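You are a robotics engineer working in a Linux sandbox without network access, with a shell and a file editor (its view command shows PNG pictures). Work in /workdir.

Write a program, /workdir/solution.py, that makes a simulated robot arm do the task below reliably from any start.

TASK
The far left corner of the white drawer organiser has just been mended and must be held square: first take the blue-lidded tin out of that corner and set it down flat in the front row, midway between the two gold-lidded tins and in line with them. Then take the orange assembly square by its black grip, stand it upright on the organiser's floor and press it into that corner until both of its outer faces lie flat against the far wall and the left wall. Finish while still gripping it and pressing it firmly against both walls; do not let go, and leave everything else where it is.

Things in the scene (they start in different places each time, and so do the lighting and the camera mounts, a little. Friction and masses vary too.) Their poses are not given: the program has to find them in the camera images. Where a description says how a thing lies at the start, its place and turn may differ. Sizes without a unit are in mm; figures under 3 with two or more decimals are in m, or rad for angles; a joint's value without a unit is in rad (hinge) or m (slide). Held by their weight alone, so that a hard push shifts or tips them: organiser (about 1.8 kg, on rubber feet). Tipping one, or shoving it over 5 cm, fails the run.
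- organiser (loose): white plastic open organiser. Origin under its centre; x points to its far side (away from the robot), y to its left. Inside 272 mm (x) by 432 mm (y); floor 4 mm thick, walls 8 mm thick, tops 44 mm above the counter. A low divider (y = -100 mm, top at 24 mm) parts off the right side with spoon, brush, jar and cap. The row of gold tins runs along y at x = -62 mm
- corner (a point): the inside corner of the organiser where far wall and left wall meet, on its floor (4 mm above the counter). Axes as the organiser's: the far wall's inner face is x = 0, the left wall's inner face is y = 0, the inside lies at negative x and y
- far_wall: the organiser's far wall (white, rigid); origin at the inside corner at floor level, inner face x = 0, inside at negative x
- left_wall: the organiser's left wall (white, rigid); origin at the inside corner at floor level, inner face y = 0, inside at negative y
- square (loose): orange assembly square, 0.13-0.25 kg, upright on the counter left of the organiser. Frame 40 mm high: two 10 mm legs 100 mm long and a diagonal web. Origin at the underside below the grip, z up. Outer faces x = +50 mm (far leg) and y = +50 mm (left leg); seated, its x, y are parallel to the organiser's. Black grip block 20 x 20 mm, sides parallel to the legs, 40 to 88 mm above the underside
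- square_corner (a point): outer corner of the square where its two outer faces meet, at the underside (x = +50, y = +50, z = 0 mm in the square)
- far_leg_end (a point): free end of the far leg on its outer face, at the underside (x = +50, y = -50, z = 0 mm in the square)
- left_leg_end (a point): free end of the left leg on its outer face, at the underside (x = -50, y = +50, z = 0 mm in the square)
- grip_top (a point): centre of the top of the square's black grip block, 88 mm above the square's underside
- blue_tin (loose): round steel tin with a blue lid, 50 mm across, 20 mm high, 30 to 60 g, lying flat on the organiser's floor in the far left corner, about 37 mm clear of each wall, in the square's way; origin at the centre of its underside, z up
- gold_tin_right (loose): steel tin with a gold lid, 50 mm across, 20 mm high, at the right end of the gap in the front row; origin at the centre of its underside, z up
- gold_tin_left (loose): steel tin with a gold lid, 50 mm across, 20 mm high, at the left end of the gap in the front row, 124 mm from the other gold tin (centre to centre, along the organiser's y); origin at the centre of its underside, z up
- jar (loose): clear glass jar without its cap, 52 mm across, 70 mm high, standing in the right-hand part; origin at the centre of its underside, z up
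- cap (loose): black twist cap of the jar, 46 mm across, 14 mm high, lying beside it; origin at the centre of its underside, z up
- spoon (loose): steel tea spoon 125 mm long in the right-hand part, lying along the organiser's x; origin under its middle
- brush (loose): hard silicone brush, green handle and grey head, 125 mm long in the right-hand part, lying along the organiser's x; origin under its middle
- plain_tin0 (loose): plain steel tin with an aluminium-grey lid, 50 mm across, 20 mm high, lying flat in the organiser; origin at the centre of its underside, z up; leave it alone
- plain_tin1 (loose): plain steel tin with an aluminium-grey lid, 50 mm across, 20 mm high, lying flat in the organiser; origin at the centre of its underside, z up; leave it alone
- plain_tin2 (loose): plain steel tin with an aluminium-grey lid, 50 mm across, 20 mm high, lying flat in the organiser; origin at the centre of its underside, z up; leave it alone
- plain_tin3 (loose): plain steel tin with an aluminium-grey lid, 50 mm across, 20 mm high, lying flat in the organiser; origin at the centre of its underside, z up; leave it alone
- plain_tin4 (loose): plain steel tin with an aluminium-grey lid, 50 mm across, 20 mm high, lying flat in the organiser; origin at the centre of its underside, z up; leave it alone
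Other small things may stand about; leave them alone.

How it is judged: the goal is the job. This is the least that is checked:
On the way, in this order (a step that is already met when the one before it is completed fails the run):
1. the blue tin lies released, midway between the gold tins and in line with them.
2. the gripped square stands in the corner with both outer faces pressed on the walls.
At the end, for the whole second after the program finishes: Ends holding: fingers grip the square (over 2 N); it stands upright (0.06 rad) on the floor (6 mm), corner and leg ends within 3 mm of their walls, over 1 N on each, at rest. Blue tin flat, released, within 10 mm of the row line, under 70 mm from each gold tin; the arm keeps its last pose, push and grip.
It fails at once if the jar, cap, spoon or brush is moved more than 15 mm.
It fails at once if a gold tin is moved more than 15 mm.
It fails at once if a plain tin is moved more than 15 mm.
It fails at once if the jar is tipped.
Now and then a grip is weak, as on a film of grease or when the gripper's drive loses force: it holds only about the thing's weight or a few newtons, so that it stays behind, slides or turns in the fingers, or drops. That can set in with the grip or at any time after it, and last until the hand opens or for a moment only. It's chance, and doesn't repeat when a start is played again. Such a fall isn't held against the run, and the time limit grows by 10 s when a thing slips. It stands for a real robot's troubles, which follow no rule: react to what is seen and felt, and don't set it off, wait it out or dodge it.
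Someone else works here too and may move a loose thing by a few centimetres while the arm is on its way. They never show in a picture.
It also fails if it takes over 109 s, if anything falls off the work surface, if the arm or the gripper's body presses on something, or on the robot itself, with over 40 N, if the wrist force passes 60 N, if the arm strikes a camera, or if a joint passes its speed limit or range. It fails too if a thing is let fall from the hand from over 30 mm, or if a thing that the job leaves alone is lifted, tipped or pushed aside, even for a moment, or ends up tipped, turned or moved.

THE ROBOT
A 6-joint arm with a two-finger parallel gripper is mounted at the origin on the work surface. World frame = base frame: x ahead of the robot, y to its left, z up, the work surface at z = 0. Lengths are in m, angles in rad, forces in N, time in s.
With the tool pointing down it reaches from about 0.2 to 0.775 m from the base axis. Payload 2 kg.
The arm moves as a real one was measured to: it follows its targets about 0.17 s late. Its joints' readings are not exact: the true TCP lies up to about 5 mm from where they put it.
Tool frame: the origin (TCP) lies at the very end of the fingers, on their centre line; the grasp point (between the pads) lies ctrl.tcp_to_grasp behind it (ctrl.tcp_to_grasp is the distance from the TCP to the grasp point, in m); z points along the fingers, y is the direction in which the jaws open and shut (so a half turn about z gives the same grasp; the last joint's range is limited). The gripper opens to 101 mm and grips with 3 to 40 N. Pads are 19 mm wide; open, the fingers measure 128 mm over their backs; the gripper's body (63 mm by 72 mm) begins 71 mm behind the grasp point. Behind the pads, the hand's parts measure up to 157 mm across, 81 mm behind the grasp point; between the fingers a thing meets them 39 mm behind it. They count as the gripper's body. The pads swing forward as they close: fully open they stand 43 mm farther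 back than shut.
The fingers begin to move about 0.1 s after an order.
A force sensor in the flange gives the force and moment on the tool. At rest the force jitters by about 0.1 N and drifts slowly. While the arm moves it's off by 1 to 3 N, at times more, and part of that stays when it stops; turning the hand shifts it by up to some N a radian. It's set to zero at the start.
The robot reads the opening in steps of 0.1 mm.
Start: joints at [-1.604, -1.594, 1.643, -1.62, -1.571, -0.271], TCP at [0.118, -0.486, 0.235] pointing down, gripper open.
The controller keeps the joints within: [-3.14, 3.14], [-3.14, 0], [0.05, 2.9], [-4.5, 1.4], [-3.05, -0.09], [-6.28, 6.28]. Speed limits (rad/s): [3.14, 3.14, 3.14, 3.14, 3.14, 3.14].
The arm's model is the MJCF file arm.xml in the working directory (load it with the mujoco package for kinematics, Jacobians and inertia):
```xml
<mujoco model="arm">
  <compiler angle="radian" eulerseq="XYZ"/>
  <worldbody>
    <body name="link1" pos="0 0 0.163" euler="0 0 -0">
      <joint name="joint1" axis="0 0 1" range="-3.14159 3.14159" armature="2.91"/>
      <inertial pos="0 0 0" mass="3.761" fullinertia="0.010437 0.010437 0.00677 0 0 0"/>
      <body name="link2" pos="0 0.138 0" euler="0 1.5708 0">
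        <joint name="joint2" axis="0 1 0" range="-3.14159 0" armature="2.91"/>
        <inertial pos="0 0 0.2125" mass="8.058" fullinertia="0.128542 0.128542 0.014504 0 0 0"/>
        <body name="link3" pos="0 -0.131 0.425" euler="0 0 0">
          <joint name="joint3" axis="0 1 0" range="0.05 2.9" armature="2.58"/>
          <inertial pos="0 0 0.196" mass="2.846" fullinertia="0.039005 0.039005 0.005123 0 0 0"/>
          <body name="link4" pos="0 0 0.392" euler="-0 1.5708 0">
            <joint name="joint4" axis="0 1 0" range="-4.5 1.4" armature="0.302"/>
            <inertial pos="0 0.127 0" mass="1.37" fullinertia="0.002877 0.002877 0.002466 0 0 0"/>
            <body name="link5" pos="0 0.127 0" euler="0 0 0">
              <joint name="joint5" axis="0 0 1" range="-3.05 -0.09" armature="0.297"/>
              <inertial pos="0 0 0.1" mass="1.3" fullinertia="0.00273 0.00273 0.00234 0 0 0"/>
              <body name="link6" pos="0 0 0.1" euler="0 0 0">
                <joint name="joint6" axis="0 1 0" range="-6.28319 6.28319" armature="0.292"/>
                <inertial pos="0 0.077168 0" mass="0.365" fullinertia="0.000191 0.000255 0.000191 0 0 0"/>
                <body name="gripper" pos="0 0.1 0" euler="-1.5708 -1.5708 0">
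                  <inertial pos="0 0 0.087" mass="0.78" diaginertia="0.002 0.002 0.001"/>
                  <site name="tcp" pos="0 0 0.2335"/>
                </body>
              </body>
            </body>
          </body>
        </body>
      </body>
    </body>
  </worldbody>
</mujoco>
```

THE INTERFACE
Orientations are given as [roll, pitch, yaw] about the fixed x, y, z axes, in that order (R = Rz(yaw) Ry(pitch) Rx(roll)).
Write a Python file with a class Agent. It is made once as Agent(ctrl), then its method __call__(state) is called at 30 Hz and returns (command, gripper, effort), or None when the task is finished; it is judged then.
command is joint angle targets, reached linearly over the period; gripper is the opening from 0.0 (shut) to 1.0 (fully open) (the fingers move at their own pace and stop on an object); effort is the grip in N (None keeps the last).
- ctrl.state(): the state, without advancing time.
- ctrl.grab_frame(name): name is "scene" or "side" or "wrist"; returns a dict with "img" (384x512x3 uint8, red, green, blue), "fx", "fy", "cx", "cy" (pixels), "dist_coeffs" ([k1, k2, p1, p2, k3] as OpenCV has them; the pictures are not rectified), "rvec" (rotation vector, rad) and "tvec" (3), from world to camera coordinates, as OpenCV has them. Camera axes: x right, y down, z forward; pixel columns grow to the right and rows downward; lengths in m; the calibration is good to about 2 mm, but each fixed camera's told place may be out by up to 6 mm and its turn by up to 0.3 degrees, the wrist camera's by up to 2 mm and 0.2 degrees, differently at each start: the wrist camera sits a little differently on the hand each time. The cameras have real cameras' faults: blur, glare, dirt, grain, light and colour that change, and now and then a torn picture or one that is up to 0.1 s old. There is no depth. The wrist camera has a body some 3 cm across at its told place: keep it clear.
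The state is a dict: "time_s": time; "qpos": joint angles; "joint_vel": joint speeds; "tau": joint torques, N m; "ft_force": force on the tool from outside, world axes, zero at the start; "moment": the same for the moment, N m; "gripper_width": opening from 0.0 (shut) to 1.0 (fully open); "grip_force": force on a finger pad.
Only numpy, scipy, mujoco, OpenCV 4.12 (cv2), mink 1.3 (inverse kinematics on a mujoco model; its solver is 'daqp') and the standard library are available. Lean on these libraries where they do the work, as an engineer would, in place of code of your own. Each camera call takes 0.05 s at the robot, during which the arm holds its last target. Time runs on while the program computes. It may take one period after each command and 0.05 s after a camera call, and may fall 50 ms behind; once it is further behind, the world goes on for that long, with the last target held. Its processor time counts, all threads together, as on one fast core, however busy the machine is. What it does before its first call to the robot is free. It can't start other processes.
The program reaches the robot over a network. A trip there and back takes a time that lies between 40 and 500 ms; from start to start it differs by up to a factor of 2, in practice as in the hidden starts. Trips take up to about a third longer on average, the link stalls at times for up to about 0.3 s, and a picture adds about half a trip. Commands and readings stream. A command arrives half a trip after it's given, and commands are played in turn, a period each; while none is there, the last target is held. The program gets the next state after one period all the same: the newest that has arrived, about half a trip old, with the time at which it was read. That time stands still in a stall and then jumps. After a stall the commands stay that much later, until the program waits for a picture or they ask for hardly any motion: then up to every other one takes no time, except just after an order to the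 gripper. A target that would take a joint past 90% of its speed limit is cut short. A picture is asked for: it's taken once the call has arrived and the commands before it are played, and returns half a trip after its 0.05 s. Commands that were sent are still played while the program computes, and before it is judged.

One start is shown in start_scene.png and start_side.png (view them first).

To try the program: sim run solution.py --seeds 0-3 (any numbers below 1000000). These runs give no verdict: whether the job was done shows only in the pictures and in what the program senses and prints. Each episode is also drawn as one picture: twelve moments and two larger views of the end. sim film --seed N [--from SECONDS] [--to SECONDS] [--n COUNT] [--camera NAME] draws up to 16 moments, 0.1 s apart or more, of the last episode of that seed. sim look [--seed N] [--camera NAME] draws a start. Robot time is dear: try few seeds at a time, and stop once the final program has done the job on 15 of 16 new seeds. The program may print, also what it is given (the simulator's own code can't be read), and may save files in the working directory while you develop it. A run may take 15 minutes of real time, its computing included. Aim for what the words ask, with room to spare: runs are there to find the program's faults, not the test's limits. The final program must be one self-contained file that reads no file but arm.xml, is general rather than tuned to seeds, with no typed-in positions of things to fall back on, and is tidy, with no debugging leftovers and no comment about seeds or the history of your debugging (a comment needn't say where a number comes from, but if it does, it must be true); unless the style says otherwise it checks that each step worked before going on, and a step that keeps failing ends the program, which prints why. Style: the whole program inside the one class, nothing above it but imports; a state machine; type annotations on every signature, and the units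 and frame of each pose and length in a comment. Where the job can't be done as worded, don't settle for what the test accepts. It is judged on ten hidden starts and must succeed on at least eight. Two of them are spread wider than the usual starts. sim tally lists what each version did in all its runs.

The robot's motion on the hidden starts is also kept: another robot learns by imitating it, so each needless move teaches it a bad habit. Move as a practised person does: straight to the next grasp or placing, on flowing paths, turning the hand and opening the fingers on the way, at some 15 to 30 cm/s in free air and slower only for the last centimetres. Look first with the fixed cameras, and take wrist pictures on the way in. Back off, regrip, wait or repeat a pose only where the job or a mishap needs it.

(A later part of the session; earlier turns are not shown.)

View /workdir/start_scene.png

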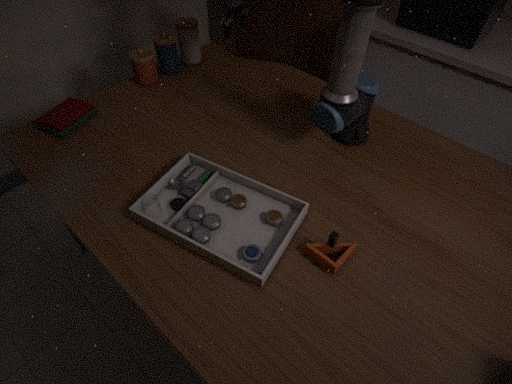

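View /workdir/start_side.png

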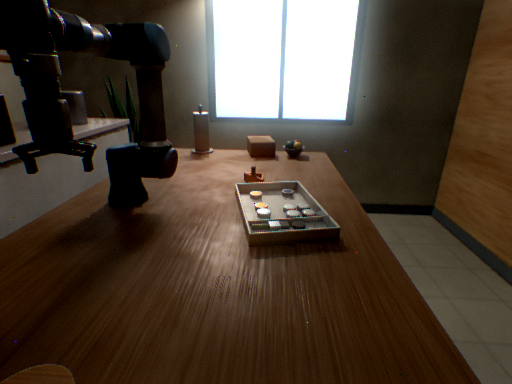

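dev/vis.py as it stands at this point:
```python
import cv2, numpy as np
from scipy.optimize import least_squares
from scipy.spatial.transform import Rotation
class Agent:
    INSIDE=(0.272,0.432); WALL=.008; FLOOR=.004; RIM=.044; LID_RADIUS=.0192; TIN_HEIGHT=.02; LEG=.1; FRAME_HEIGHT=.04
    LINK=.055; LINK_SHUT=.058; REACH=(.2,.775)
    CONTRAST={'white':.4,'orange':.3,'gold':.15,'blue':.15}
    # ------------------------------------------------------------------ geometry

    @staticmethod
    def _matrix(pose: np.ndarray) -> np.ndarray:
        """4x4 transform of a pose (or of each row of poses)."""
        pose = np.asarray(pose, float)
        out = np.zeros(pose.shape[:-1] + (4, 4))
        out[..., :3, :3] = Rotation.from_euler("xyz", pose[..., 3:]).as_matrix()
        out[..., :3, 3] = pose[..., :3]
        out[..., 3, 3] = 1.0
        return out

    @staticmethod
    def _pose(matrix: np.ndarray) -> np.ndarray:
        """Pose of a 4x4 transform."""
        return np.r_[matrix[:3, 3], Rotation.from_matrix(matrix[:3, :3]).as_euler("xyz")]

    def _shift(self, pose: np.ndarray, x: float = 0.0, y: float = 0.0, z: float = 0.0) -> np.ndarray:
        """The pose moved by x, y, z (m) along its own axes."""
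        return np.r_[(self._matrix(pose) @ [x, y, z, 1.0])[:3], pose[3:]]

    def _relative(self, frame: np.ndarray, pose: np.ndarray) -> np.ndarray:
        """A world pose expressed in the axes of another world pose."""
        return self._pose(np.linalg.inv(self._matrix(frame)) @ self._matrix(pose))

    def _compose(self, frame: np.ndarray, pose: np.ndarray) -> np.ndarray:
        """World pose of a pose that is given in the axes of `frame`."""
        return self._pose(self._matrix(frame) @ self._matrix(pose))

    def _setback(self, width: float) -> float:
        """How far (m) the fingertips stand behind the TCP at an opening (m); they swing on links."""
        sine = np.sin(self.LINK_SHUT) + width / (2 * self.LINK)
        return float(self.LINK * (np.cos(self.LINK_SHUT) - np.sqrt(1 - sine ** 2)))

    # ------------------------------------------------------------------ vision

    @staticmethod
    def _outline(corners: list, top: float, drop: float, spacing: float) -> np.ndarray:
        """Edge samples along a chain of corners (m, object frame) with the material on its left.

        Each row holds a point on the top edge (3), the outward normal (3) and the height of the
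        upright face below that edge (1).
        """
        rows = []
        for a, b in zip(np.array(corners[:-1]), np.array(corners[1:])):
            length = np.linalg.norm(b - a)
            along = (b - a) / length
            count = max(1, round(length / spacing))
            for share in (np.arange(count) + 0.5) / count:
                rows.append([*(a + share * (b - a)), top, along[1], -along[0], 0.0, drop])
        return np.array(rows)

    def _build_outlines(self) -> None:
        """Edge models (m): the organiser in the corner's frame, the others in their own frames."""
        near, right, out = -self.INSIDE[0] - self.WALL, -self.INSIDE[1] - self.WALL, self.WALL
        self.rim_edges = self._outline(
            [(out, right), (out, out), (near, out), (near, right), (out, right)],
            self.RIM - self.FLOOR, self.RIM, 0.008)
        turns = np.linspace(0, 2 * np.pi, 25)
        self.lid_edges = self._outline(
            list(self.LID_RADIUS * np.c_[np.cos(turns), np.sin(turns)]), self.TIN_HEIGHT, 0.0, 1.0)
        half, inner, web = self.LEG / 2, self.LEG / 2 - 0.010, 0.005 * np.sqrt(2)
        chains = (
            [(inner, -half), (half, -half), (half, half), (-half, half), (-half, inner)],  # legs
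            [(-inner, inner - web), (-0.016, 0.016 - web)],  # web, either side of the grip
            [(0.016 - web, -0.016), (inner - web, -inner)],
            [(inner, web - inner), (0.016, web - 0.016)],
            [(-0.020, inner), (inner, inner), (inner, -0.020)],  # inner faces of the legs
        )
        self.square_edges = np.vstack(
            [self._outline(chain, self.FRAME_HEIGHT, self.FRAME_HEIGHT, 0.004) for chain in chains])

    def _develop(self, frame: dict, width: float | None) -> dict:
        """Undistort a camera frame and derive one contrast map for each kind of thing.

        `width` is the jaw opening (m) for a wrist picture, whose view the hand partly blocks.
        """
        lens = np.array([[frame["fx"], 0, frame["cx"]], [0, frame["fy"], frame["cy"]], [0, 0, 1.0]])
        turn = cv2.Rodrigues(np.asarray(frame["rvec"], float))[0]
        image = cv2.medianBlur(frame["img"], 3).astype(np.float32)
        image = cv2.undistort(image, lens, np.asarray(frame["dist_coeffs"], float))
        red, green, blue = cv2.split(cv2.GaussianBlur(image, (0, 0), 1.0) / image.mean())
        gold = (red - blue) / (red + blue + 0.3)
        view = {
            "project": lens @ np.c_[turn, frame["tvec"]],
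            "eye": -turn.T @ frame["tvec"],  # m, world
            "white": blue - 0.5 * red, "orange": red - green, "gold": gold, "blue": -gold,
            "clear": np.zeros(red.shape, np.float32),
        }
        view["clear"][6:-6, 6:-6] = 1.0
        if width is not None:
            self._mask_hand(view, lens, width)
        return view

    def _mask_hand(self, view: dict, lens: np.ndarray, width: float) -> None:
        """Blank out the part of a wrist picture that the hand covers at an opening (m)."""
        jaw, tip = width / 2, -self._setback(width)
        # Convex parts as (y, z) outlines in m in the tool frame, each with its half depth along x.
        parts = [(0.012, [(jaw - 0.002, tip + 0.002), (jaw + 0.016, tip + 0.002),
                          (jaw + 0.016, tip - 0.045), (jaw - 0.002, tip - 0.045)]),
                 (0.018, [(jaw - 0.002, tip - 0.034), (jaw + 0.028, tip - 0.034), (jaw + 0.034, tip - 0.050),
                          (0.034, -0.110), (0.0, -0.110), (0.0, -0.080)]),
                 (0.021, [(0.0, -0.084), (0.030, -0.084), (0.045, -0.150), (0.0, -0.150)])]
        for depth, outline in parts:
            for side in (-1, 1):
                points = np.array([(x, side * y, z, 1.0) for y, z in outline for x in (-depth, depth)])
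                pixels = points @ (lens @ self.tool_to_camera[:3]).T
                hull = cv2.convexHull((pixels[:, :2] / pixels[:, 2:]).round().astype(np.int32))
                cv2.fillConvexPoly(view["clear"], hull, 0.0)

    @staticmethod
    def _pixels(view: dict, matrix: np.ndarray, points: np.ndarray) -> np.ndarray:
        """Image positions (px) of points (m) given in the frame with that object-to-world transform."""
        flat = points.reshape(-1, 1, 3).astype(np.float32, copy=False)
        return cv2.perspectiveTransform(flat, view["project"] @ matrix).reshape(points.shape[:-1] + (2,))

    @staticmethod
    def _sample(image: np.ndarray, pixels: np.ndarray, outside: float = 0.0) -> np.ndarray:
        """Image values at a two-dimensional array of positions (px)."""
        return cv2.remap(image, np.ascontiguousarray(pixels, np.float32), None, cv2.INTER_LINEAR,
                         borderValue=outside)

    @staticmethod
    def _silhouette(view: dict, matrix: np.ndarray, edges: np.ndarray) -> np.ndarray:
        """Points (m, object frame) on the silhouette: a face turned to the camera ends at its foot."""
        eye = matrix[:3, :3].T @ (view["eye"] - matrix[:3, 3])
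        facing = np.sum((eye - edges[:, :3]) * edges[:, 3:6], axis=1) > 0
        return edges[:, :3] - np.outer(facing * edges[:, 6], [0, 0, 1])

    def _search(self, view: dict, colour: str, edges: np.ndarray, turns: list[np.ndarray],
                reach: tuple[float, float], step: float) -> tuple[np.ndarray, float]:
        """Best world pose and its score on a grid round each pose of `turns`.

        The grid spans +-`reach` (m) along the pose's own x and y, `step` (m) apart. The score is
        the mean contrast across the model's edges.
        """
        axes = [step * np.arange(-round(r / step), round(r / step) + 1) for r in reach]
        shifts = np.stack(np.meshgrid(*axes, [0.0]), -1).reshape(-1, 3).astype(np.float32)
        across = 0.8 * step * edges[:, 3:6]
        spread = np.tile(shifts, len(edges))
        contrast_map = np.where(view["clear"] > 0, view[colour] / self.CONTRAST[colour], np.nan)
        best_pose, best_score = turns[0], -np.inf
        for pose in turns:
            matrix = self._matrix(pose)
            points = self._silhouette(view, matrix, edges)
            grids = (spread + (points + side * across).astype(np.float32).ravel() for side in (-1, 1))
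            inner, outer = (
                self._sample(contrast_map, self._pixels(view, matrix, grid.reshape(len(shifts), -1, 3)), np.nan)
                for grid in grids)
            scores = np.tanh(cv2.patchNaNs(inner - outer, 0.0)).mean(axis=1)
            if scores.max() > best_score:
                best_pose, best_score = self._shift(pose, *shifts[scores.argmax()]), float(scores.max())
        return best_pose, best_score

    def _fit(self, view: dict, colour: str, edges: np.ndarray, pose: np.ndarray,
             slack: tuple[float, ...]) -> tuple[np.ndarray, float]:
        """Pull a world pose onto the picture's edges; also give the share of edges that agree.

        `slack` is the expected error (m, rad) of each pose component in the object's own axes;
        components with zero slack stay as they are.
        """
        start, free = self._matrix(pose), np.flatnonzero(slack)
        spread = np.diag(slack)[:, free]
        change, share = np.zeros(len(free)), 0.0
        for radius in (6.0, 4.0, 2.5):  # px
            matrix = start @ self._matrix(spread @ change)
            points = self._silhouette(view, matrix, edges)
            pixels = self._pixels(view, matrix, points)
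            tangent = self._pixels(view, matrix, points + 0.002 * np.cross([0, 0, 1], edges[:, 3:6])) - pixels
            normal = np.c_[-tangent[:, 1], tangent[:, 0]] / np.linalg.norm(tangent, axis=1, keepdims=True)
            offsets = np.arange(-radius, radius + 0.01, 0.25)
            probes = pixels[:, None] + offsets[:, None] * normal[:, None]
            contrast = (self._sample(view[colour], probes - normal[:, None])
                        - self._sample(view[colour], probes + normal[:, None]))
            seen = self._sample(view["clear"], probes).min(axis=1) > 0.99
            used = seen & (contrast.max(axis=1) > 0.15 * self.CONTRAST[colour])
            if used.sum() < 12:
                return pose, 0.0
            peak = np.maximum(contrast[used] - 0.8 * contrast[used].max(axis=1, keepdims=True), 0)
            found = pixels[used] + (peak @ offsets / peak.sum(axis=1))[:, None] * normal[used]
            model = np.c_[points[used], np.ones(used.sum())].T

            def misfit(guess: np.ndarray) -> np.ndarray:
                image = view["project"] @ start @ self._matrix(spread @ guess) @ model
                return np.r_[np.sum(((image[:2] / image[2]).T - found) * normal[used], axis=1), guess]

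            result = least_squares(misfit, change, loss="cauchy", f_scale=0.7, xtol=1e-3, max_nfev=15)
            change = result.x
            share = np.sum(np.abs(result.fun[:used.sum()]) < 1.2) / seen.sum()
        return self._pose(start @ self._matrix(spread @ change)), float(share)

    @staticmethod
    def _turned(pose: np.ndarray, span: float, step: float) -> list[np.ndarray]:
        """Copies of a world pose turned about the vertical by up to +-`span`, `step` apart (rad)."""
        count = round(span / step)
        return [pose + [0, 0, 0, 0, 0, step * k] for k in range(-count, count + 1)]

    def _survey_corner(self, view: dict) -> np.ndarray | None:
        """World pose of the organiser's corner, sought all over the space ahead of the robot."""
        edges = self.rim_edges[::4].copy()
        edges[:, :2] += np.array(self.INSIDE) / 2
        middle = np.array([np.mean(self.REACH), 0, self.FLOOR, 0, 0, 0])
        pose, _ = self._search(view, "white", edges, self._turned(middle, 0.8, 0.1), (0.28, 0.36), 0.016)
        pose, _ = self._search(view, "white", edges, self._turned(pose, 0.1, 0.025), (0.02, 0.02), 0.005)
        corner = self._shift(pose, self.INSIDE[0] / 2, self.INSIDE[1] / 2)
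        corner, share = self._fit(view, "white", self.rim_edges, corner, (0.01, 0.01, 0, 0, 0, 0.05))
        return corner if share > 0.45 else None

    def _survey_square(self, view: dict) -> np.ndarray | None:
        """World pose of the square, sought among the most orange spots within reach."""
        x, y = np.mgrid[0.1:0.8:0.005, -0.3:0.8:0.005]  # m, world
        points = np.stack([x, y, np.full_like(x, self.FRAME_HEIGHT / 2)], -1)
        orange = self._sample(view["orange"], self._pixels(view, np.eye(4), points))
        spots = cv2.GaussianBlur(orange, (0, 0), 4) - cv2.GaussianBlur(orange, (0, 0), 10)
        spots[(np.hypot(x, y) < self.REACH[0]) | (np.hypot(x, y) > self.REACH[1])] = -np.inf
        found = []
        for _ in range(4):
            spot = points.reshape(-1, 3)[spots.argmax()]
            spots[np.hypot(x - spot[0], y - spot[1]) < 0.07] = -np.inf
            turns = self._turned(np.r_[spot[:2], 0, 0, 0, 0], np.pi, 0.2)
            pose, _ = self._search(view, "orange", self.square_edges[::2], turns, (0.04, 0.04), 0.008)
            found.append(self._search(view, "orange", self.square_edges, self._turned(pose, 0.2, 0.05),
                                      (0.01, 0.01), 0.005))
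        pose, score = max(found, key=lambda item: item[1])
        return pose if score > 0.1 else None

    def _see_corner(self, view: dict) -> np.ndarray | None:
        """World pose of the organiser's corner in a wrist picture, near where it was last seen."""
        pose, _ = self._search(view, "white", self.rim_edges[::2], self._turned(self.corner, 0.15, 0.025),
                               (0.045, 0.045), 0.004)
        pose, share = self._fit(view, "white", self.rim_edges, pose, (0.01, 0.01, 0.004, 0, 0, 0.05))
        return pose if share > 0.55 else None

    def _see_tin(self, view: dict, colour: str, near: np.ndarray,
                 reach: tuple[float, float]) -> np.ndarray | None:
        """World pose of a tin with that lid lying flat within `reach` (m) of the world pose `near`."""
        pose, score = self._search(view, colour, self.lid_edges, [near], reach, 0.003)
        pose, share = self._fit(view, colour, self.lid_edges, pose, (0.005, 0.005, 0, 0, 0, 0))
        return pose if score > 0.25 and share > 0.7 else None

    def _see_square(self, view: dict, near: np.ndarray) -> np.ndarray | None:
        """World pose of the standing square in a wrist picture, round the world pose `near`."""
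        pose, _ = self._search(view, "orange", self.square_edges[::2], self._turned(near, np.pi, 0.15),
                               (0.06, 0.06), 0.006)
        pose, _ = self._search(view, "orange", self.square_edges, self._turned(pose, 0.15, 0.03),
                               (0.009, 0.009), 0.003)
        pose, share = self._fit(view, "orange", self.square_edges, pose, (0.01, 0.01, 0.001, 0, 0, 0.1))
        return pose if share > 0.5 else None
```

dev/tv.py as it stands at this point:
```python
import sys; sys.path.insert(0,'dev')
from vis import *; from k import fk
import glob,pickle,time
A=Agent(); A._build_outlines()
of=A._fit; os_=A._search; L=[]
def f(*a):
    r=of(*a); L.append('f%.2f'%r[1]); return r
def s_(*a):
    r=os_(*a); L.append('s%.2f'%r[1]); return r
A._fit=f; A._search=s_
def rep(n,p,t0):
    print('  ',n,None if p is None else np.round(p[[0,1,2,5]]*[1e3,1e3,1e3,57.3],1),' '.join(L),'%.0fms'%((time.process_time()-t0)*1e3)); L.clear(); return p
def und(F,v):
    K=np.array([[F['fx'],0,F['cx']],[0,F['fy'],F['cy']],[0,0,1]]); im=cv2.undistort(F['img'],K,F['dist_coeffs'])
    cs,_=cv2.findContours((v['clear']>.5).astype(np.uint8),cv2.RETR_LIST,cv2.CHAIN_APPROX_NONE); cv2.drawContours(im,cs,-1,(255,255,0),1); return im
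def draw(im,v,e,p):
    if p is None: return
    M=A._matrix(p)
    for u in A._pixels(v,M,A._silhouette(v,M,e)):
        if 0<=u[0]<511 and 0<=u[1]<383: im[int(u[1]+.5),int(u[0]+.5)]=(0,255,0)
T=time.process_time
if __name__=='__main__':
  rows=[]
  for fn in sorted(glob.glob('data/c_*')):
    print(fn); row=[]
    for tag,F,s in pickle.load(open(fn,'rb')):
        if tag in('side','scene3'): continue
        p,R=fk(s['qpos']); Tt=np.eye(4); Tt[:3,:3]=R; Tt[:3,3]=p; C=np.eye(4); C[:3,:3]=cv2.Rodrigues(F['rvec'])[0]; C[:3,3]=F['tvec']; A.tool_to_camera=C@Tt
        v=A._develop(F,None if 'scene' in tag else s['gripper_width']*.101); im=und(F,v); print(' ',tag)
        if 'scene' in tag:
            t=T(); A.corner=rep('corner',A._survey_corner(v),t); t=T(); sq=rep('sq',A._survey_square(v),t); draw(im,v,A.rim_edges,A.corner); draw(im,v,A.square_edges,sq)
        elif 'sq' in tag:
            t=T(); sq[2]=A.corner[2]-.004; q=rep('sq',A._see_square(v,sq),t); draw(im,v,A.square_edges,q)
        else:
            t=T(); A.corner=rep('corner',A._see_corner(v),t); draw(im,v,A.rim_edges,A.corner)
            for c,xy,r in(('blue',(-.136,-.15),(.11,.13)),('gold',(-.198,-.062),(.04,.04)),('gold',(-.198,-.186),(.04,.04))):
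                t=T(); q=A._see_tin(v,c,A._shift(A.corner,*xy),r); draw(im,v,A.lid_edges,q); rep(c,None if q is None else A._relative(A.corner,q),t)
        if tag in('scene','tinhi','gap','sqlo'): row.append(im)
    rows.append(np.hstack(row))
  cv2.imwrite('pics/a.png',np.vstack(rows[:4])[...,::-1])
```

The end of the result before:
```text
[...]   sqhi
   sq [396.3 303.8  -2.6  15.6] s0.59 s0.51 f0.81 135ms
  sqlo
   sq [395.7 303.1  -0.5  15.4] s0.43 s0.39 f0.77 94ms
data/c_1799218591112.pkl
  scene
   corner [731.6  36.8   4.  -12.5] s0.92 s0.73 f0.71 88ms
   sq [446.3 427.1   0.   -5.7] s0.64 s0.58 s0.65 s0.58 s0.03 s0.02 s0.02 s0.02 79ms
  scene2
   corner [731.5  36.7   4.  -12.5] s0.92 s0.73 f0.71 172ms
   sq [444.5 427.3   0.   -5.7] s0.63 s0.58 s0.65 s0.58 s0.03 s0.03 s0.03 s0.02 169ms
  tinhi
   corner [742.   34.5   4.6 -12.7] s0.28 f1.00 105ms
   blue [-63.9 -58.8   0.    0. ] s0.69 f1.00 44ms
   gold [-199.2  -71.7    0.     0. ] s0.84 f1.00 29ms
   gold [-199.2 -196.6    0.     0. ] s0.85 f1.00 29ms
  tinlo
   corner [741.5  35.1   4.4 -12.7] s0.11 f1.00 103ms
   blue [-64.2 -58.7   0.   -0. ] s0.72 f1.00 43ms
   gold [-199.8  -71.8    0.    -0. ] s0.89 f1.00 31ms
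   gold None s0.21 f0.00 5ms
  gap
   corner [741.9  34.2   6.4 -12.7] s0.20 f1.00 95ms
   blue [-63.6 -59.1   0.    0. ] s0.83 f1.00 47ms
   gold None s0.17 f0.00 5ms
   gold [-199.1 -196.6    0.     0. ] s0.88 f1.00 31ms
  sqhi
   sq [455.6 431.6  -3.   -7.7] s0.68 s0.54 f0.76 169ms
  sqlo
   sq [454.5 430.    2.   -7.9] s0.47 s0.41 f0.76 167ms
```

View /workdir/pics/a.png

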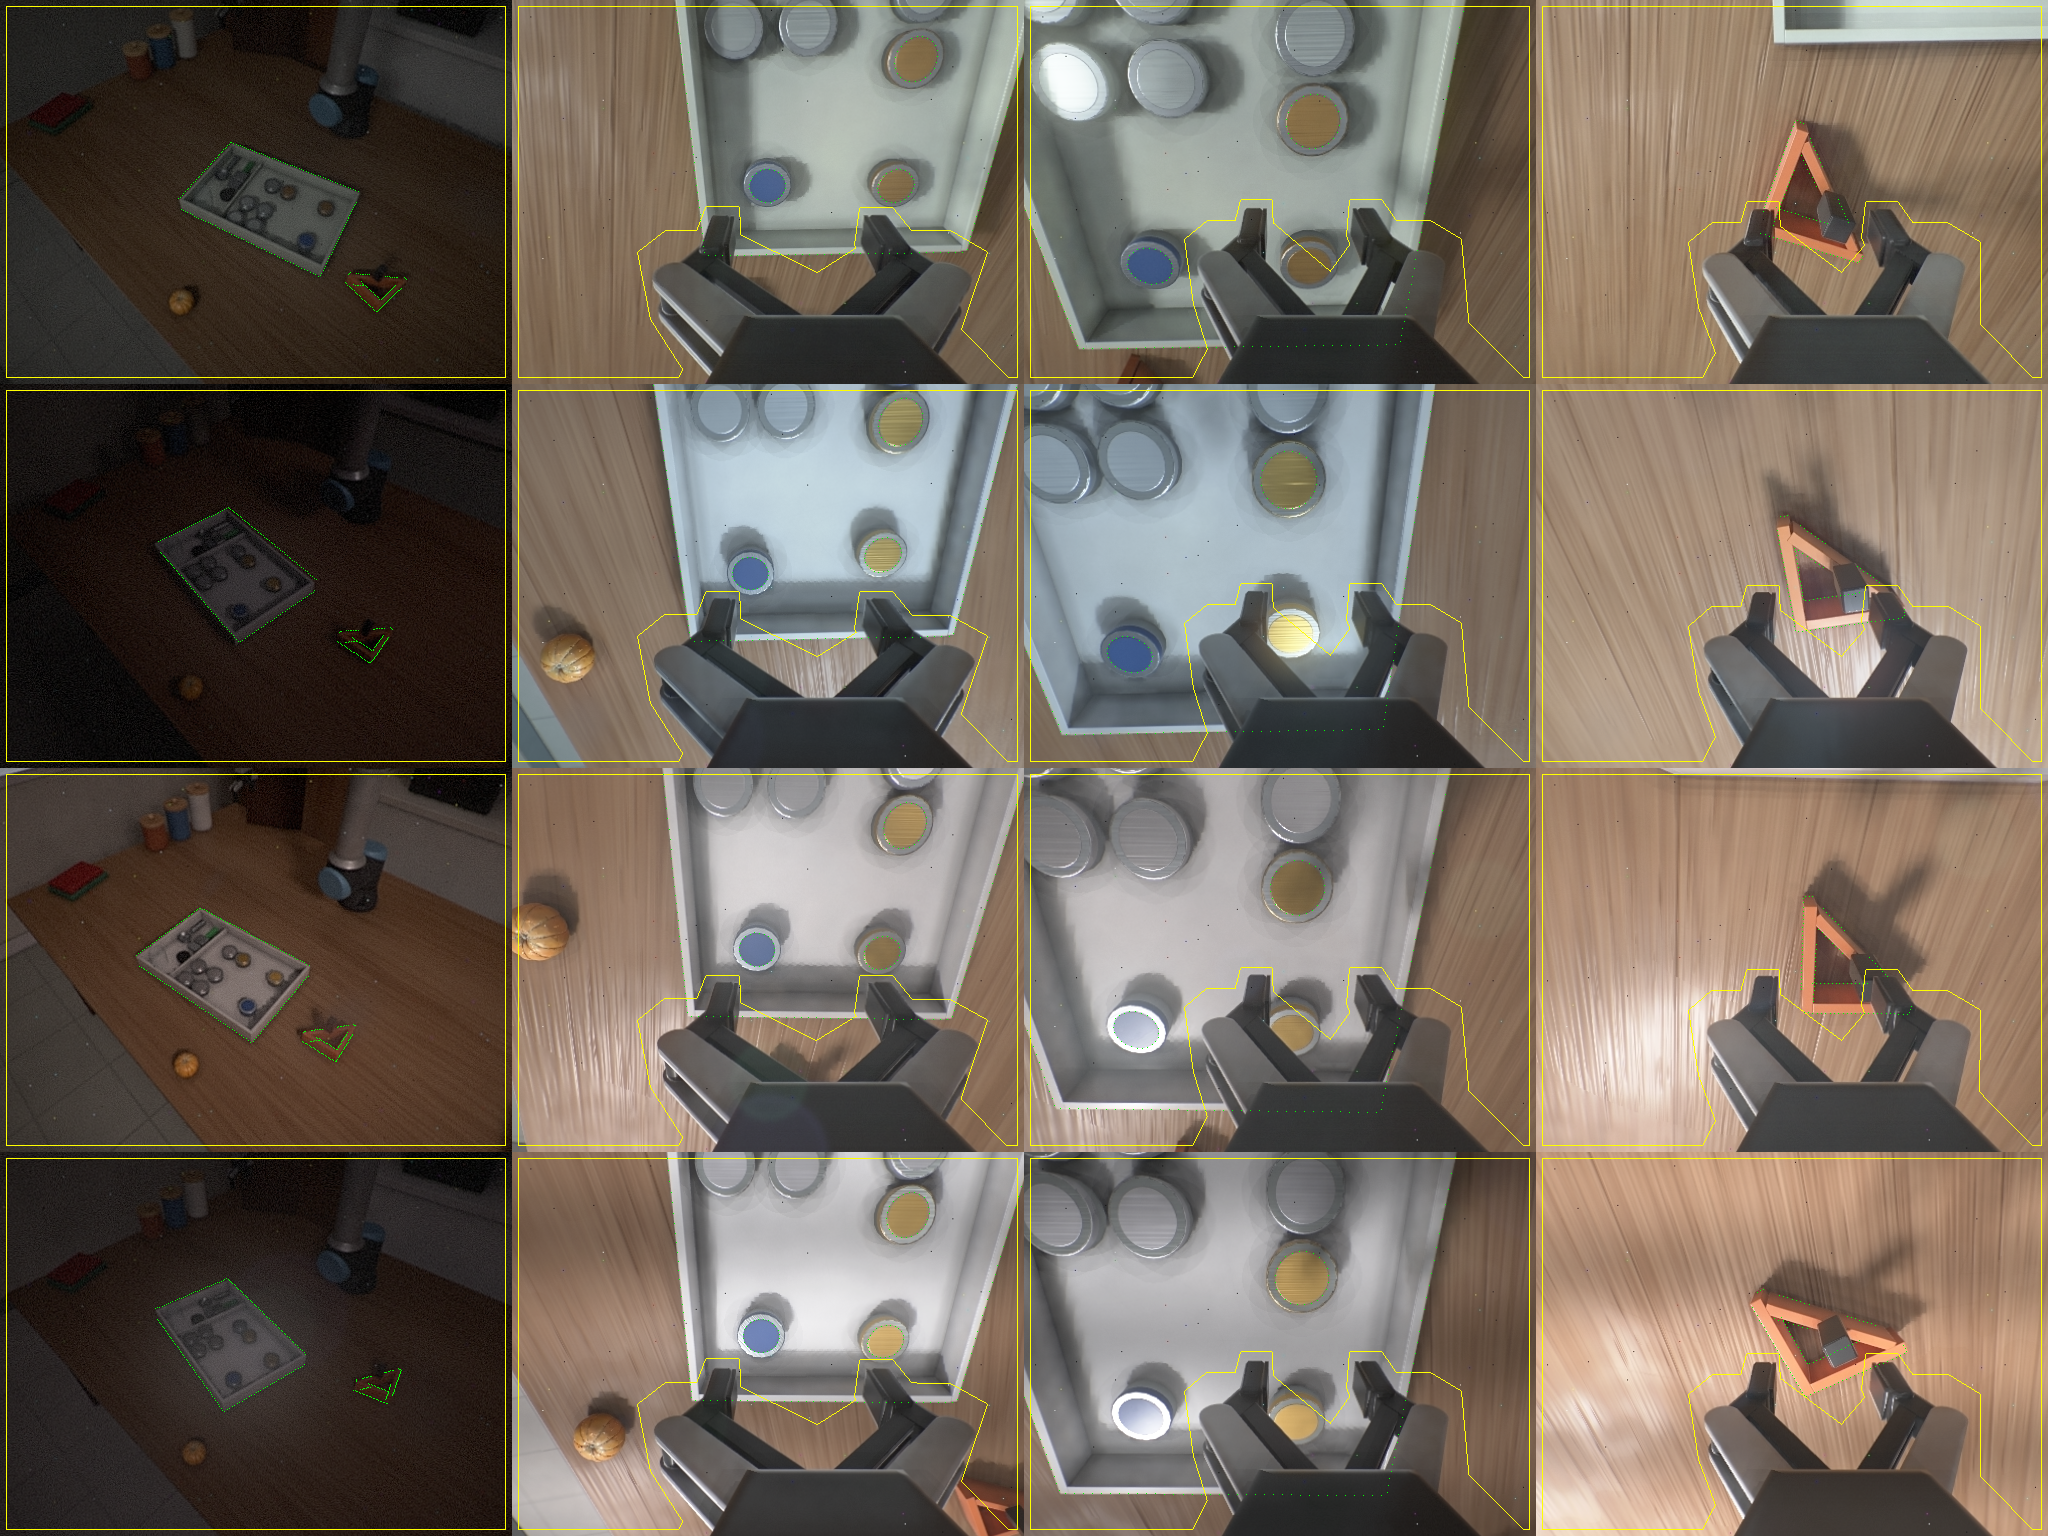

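```bash
cd /workdir; python - <<'E'
s=open('dev/vision.txt').read()
a=s.index('        parts = [(0.012'); b=s.index('        for depth, outline in parts')
s=s[:a]+'''        parts = [(0.011, [(jaw - 0.002, tip + 0.001), (jaw + 0.015, tip + 0.001),
                          (jaw + 0.015, tip - 0.040), (jaw - 0.002, tip - 0.040)]),
                 (0.010, [(jaw + 0.002, tip - 0.034), (jaw + 0.020, tip - 0.034),
                          (0.015, -0.110), (-0.002, -0.098)]),
                 (0.017, [(jaw + 0.014, tip - 0.042), (jaw + 0.026, tip - 0.042), (jaw + 0.030, tip - 0.056),
                          (0.030, -0.110), (0.010, -0.104)]),
                 (0.019, [(0.0, -0.088), (0.028, -0.088), (0.036, -0.150), (0.0, -0.150)])]
'''+s[b:]
a=s.index('            def misfit'); b=s.index('        return self._pose(start @')
s=s[:a]+'''            def misfit(guess: np.ndarray) -> np.ndarray:
                image = view["project"] @ start @ self._matrix(spread @ guess) @ model
                gaps = np.sum(((image[:2] / image[2]).T - found) * normal[used], axis=1)  # px
                return np.r_[np.tanh(gaps), guess]  # stray edges count for little

            result = least_squares(misfit, change, xtol=1e-3, ftol=1e-3, max_nfev=15)
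            change = result.x
            agree = edges[used, 3:5][np.abs(result.fun[:used.sum()]) < np.tanh(1.2)]
            pinned = np.linalg.eigvalsh(agree.T @ agree)[0] > 3  # edges run both ways
            share = pinned * len(agree) / seen.sum()
'''+s[b:]
s=s.replace('(0.01, 0.01, 0.001, 0, 0, 0.1)','(0.01, 0.01, 0, 0, 0, 0.1)')
s=s.replace('''            [(-0.020, inner), (inner, inner), (inner, -0.020)],  # inner faces of the legs
''','').replace('''            [(inner, web - inner), (0.016, web - 0.016)],
''','''            [(inner - 0.003, web - inner + 0.003), (0.016, web - 0.016)],
            [(web - 0.022, 0.022), (web - inner + 0.003, inner - 0.003)],
''')
open('dev/vision.txt','w').write(s)
E
cat dev/head.txt dev/vision.txt > dev/vis.py
sed -i "s/t=T(); A.corner=rep('corner',A._see_corner(v),t);/t=T(); c=rep('corner',A._see_corner(v),t); A.corner=A.corner if c is None else c; rep('PLAIN',A._see_tin(v,'blue',A._shift(A.corner,-.136,-.25),(.11,.08)),t);/; s/('scene','tinhi','gap','sqlo')/('tinlo','tinhi','gap','sqlo')/" dev/tv.py; OMP_NUM_THREADS=1 python dev/tv.py | grep -v gold
```

View /workdir/pics/a.png

```text
data/c_1799218421942.pkl
  scene
   corner [581.  278.5   4.   13.1] s0.94 s0.79 f0.89 158ms
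   sq [514.  398.6   0.   -5.7] s0.73 s0.66 s0.68 s0.65 s0.16 s0.12 s0.47 s0.40 145ms
  scene2
   corner [581.1 278.4   4.   13. ] s0.93 s0.79 f0.88 148ms
   sq [516.6 398.4   0.   -5.7] s0.73 s0.66 s0.69 s0.66 s0.16 s0.12 s0.48 s0.40 139ms
  tinhi
   corner [580.1 281.6   4.2  13. ] s0.29 f1.00 76ms
   PLAIN None s0.15 f0.00 88ms
   blue [-62.4 -66.1   0.    0. ] s0.79 f1.00 38ms
  tinlo
   corner [578.8 282.    4.2  13.2] s0.14 f1.00 84ms
   PLAIN None s0.21 f0.00 97ms
   blue [-62.4 -66.6   0.   -0. ] s0.84 f1.00 44ms
  gap
   corner [580.2 280.7   6.4  13. ] s0.24 f1.00 69ms
   PLAIN None s0.15 f0.00 84ms
   blue [-62.3 -66.    0.   -0. ] s0.86 f1.00 31ms
  sqhi
   sq [513.1 403.1   2.4  -7.6] s0.63 s0.52 f0.65 61ms
  sqlo
   sq [514.  402.6   2.4  -7.8] s0.60 s0.48 f0.72 76ms
data/c_1799218467765.pkl
  scene
   corner [683.6  66.8   4.   -7.9] s0.96 s0.75 f0.67 85ms
   sq [447.4 309.4   0.    8.6] s0.61 s0.53 s0.10 s0.09 s0.10 s0.09 s0.08 s0.07 75ms
  scene2
   corner [683.6  66.6   4.   -7.9] s0.96 s0.75 f0.67 91ms
   sq [457.8 311.    0.    2.9] s0.61 s0.53 s0.08 s0.07 s0.06 s0.05 s0.07 s0.07 79ms
  tinhi
   corner [703.6  65.5   4.9  -7.7] s0.35 f1.00 64ms
   PLAIN None s0.16 f0.00 77ms
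   blue [-59.9 -63.    0.    0. ] s0.75 f1.00 27ms
  tinlo
   corner [702.9  65.7   5.2  -7.6] s0.14 f1.00 53ms
   PLAIN None s0.07 f0.00 65ms
   blue [-60.  -63.1   0.    0. ] s0.79 f1.00 28ms
  gap
   corner [703.4  64.9   6.9  -7.7] s0.22 f1.00 51ms
   PLAIN None s0.14 f0.00 64ms
   blue [-59.8 -63.    0.   -0. ] s0.84 f1.00 26ms
  sqhi
   sq [470.8 309.3   2.9   0.5] s0.54 s0.41 f0.79 61ms
  sqlo
   sq [470.4 310.4   2.9   0.3] s0.39 s0.33 f0.67 59ms
data/c_1799218508597.pkl
  scene
   corner [697.1 143.3   4.    8.1] s0.84 s0.63 f1.00 87ms
   sq [549.8 283.5   0.    8.6] s0.51 s0.43 s0.03 s0.02 s0.02 s0.02 s0.02 s0.02 75ms
  scene2
   corner [697.  143.3   4.    8.2] s0.84 s0.64 f1.00 84ms
   sq [551.7 281.4   0.    8.6] s0.51 s0.45 s0.02 s0.02 s0.03 s0.02 s0.03 s0.02 74ms
  tinhi
   corner [701.5 139.4   5.1   8. ] s0.30 f1.00 52ms
   PLAIN None s0.14 f0.00 62ms
   blue [-66.4 -63.    0.    0. ] s0.65 f1.00 26ms
  tinlo
   corner [700.6 140.4   5.2   8.3] s0.15 f1.00 49ms
   PLAIN None s0.14 f0.00 62ms
   blue [-66.6 -63.4   0.   -0. ] s0.78 f1.00 26ms
  gap
   corner [701.4 138.6   6.5   8. ] s0.18 f1.00 54ms
   PLAIN None s0.13 f0.00 67ms
   blue [-66.  -62.2   0.    0. ] s0.29 f0.79 26ms
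  sqhi
   sq [535.4 268.5   2.5   8.7] s0.60 s0.49 f0.73 65ms
  sqlo
   sq [534.7 268.6   2.5   8.8] s0.54 s0.43 f0.76 62ms
data/c_1799218552374.pkl
  scene
   corner [731.5  50.3   4.  -12.6] s0.77 s0.48 f0.51 96ms
   sq [378.9 307.9   0.   14.3] s0.58 s0.52 s0.62 s0.52 s0.05 s0.04 s0.05 s0.04 72ms
  scene2
   corner [732.   49.9   4.  -12.7] s0.76 s0.47 f0.51 90ms
   sq [379.3 307.2   0.   17.2] s0.58 s0.50 s0.63 s0.51 s0.05 s0.04 s0.04 s0.04 72ms
  tinhi
   corner [728.5  39.9   5.6 -12.6] s0.32 f1.00 53ms
   PLAIN None s0.14 f0.00 65ms
   blue [-66.5 -59.9   0.    0. ] s0.77 f1.00 26ms
  tinlo
   corner [728.1  40.7   5.4 -12.5] s0.15 f1.00 50ms
   PLAIN None s0.19 f0.00 62ms
   blue [-66.8 -60.4   0.    0. ] s0.85 f1.00 26ms
  gap
   corner [728.4  39.    7.6 -12.6] s0.21 f1.00 46ms
   PLAIN None s0.15 f0.00 59ms
   blue None s0.32 f0.62 27ms
  sqhi
   sq [395.8 300.6   3.6  15.5] s0.55 s0.46 f0.73 57ms
  sqlo
   sq [395.2 300.4   3.6  15.4] s0.46 s0.38 f0.70 65ms
data/c_1799218591112.pkl
  scene
   corner [732.7  36.5   4.  -12.5] s0.92 s0.73 f0.71 82ms
   sq [442.5 429.    0.   -5.7] s0.57 s0.54 s0.61 s0.54 s0.02 s0.02 s0.03 s0.02 73ms
  scene2
   corner [732.6  36.5   4.  -12.5] s0.92 s0.73 f0.71 80ms
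   sq [442.5 429.    0.   -5.7] s0.57 s0.54 s0.62 s0.53 s0.02 s0.02 s0.04 s0.03 73ms
  tinhi
   corner [742.   34.6   4.6 -12.7] s0.34 f1.00 51ms
   PLAIN None s0.15 f0.00 63ms
   blue [-63.9 -58.9   0.   -0. ] s0.70 f1.00 23ms
  tinlo
   corner [741.5  36.    4.5 -12.5] s0.15 f1.00 48ms
   PLAIN None s0.10 f0.00 60ms
   blue [-64.1 -59.4   0.    0. ] s0.74 f1.00 32ms
  gap
   corner [741.8  34.1   6.4 -12.7] s0.20 f1.00 52ms
   PLAIN None s0.15 f0.00 66ms
   blue [-63.6 -59.1   0.   -0. ] s0.83 f1.00 28ms
  sqhi
   sq [454.3 429.4   2.4  -7.6] s0.68 s0.56 f0.82 72ms
  sqlo
   sq [454.1 430.    2.4  -7.3] s0.51 s0.46 f0.86 80ms
```

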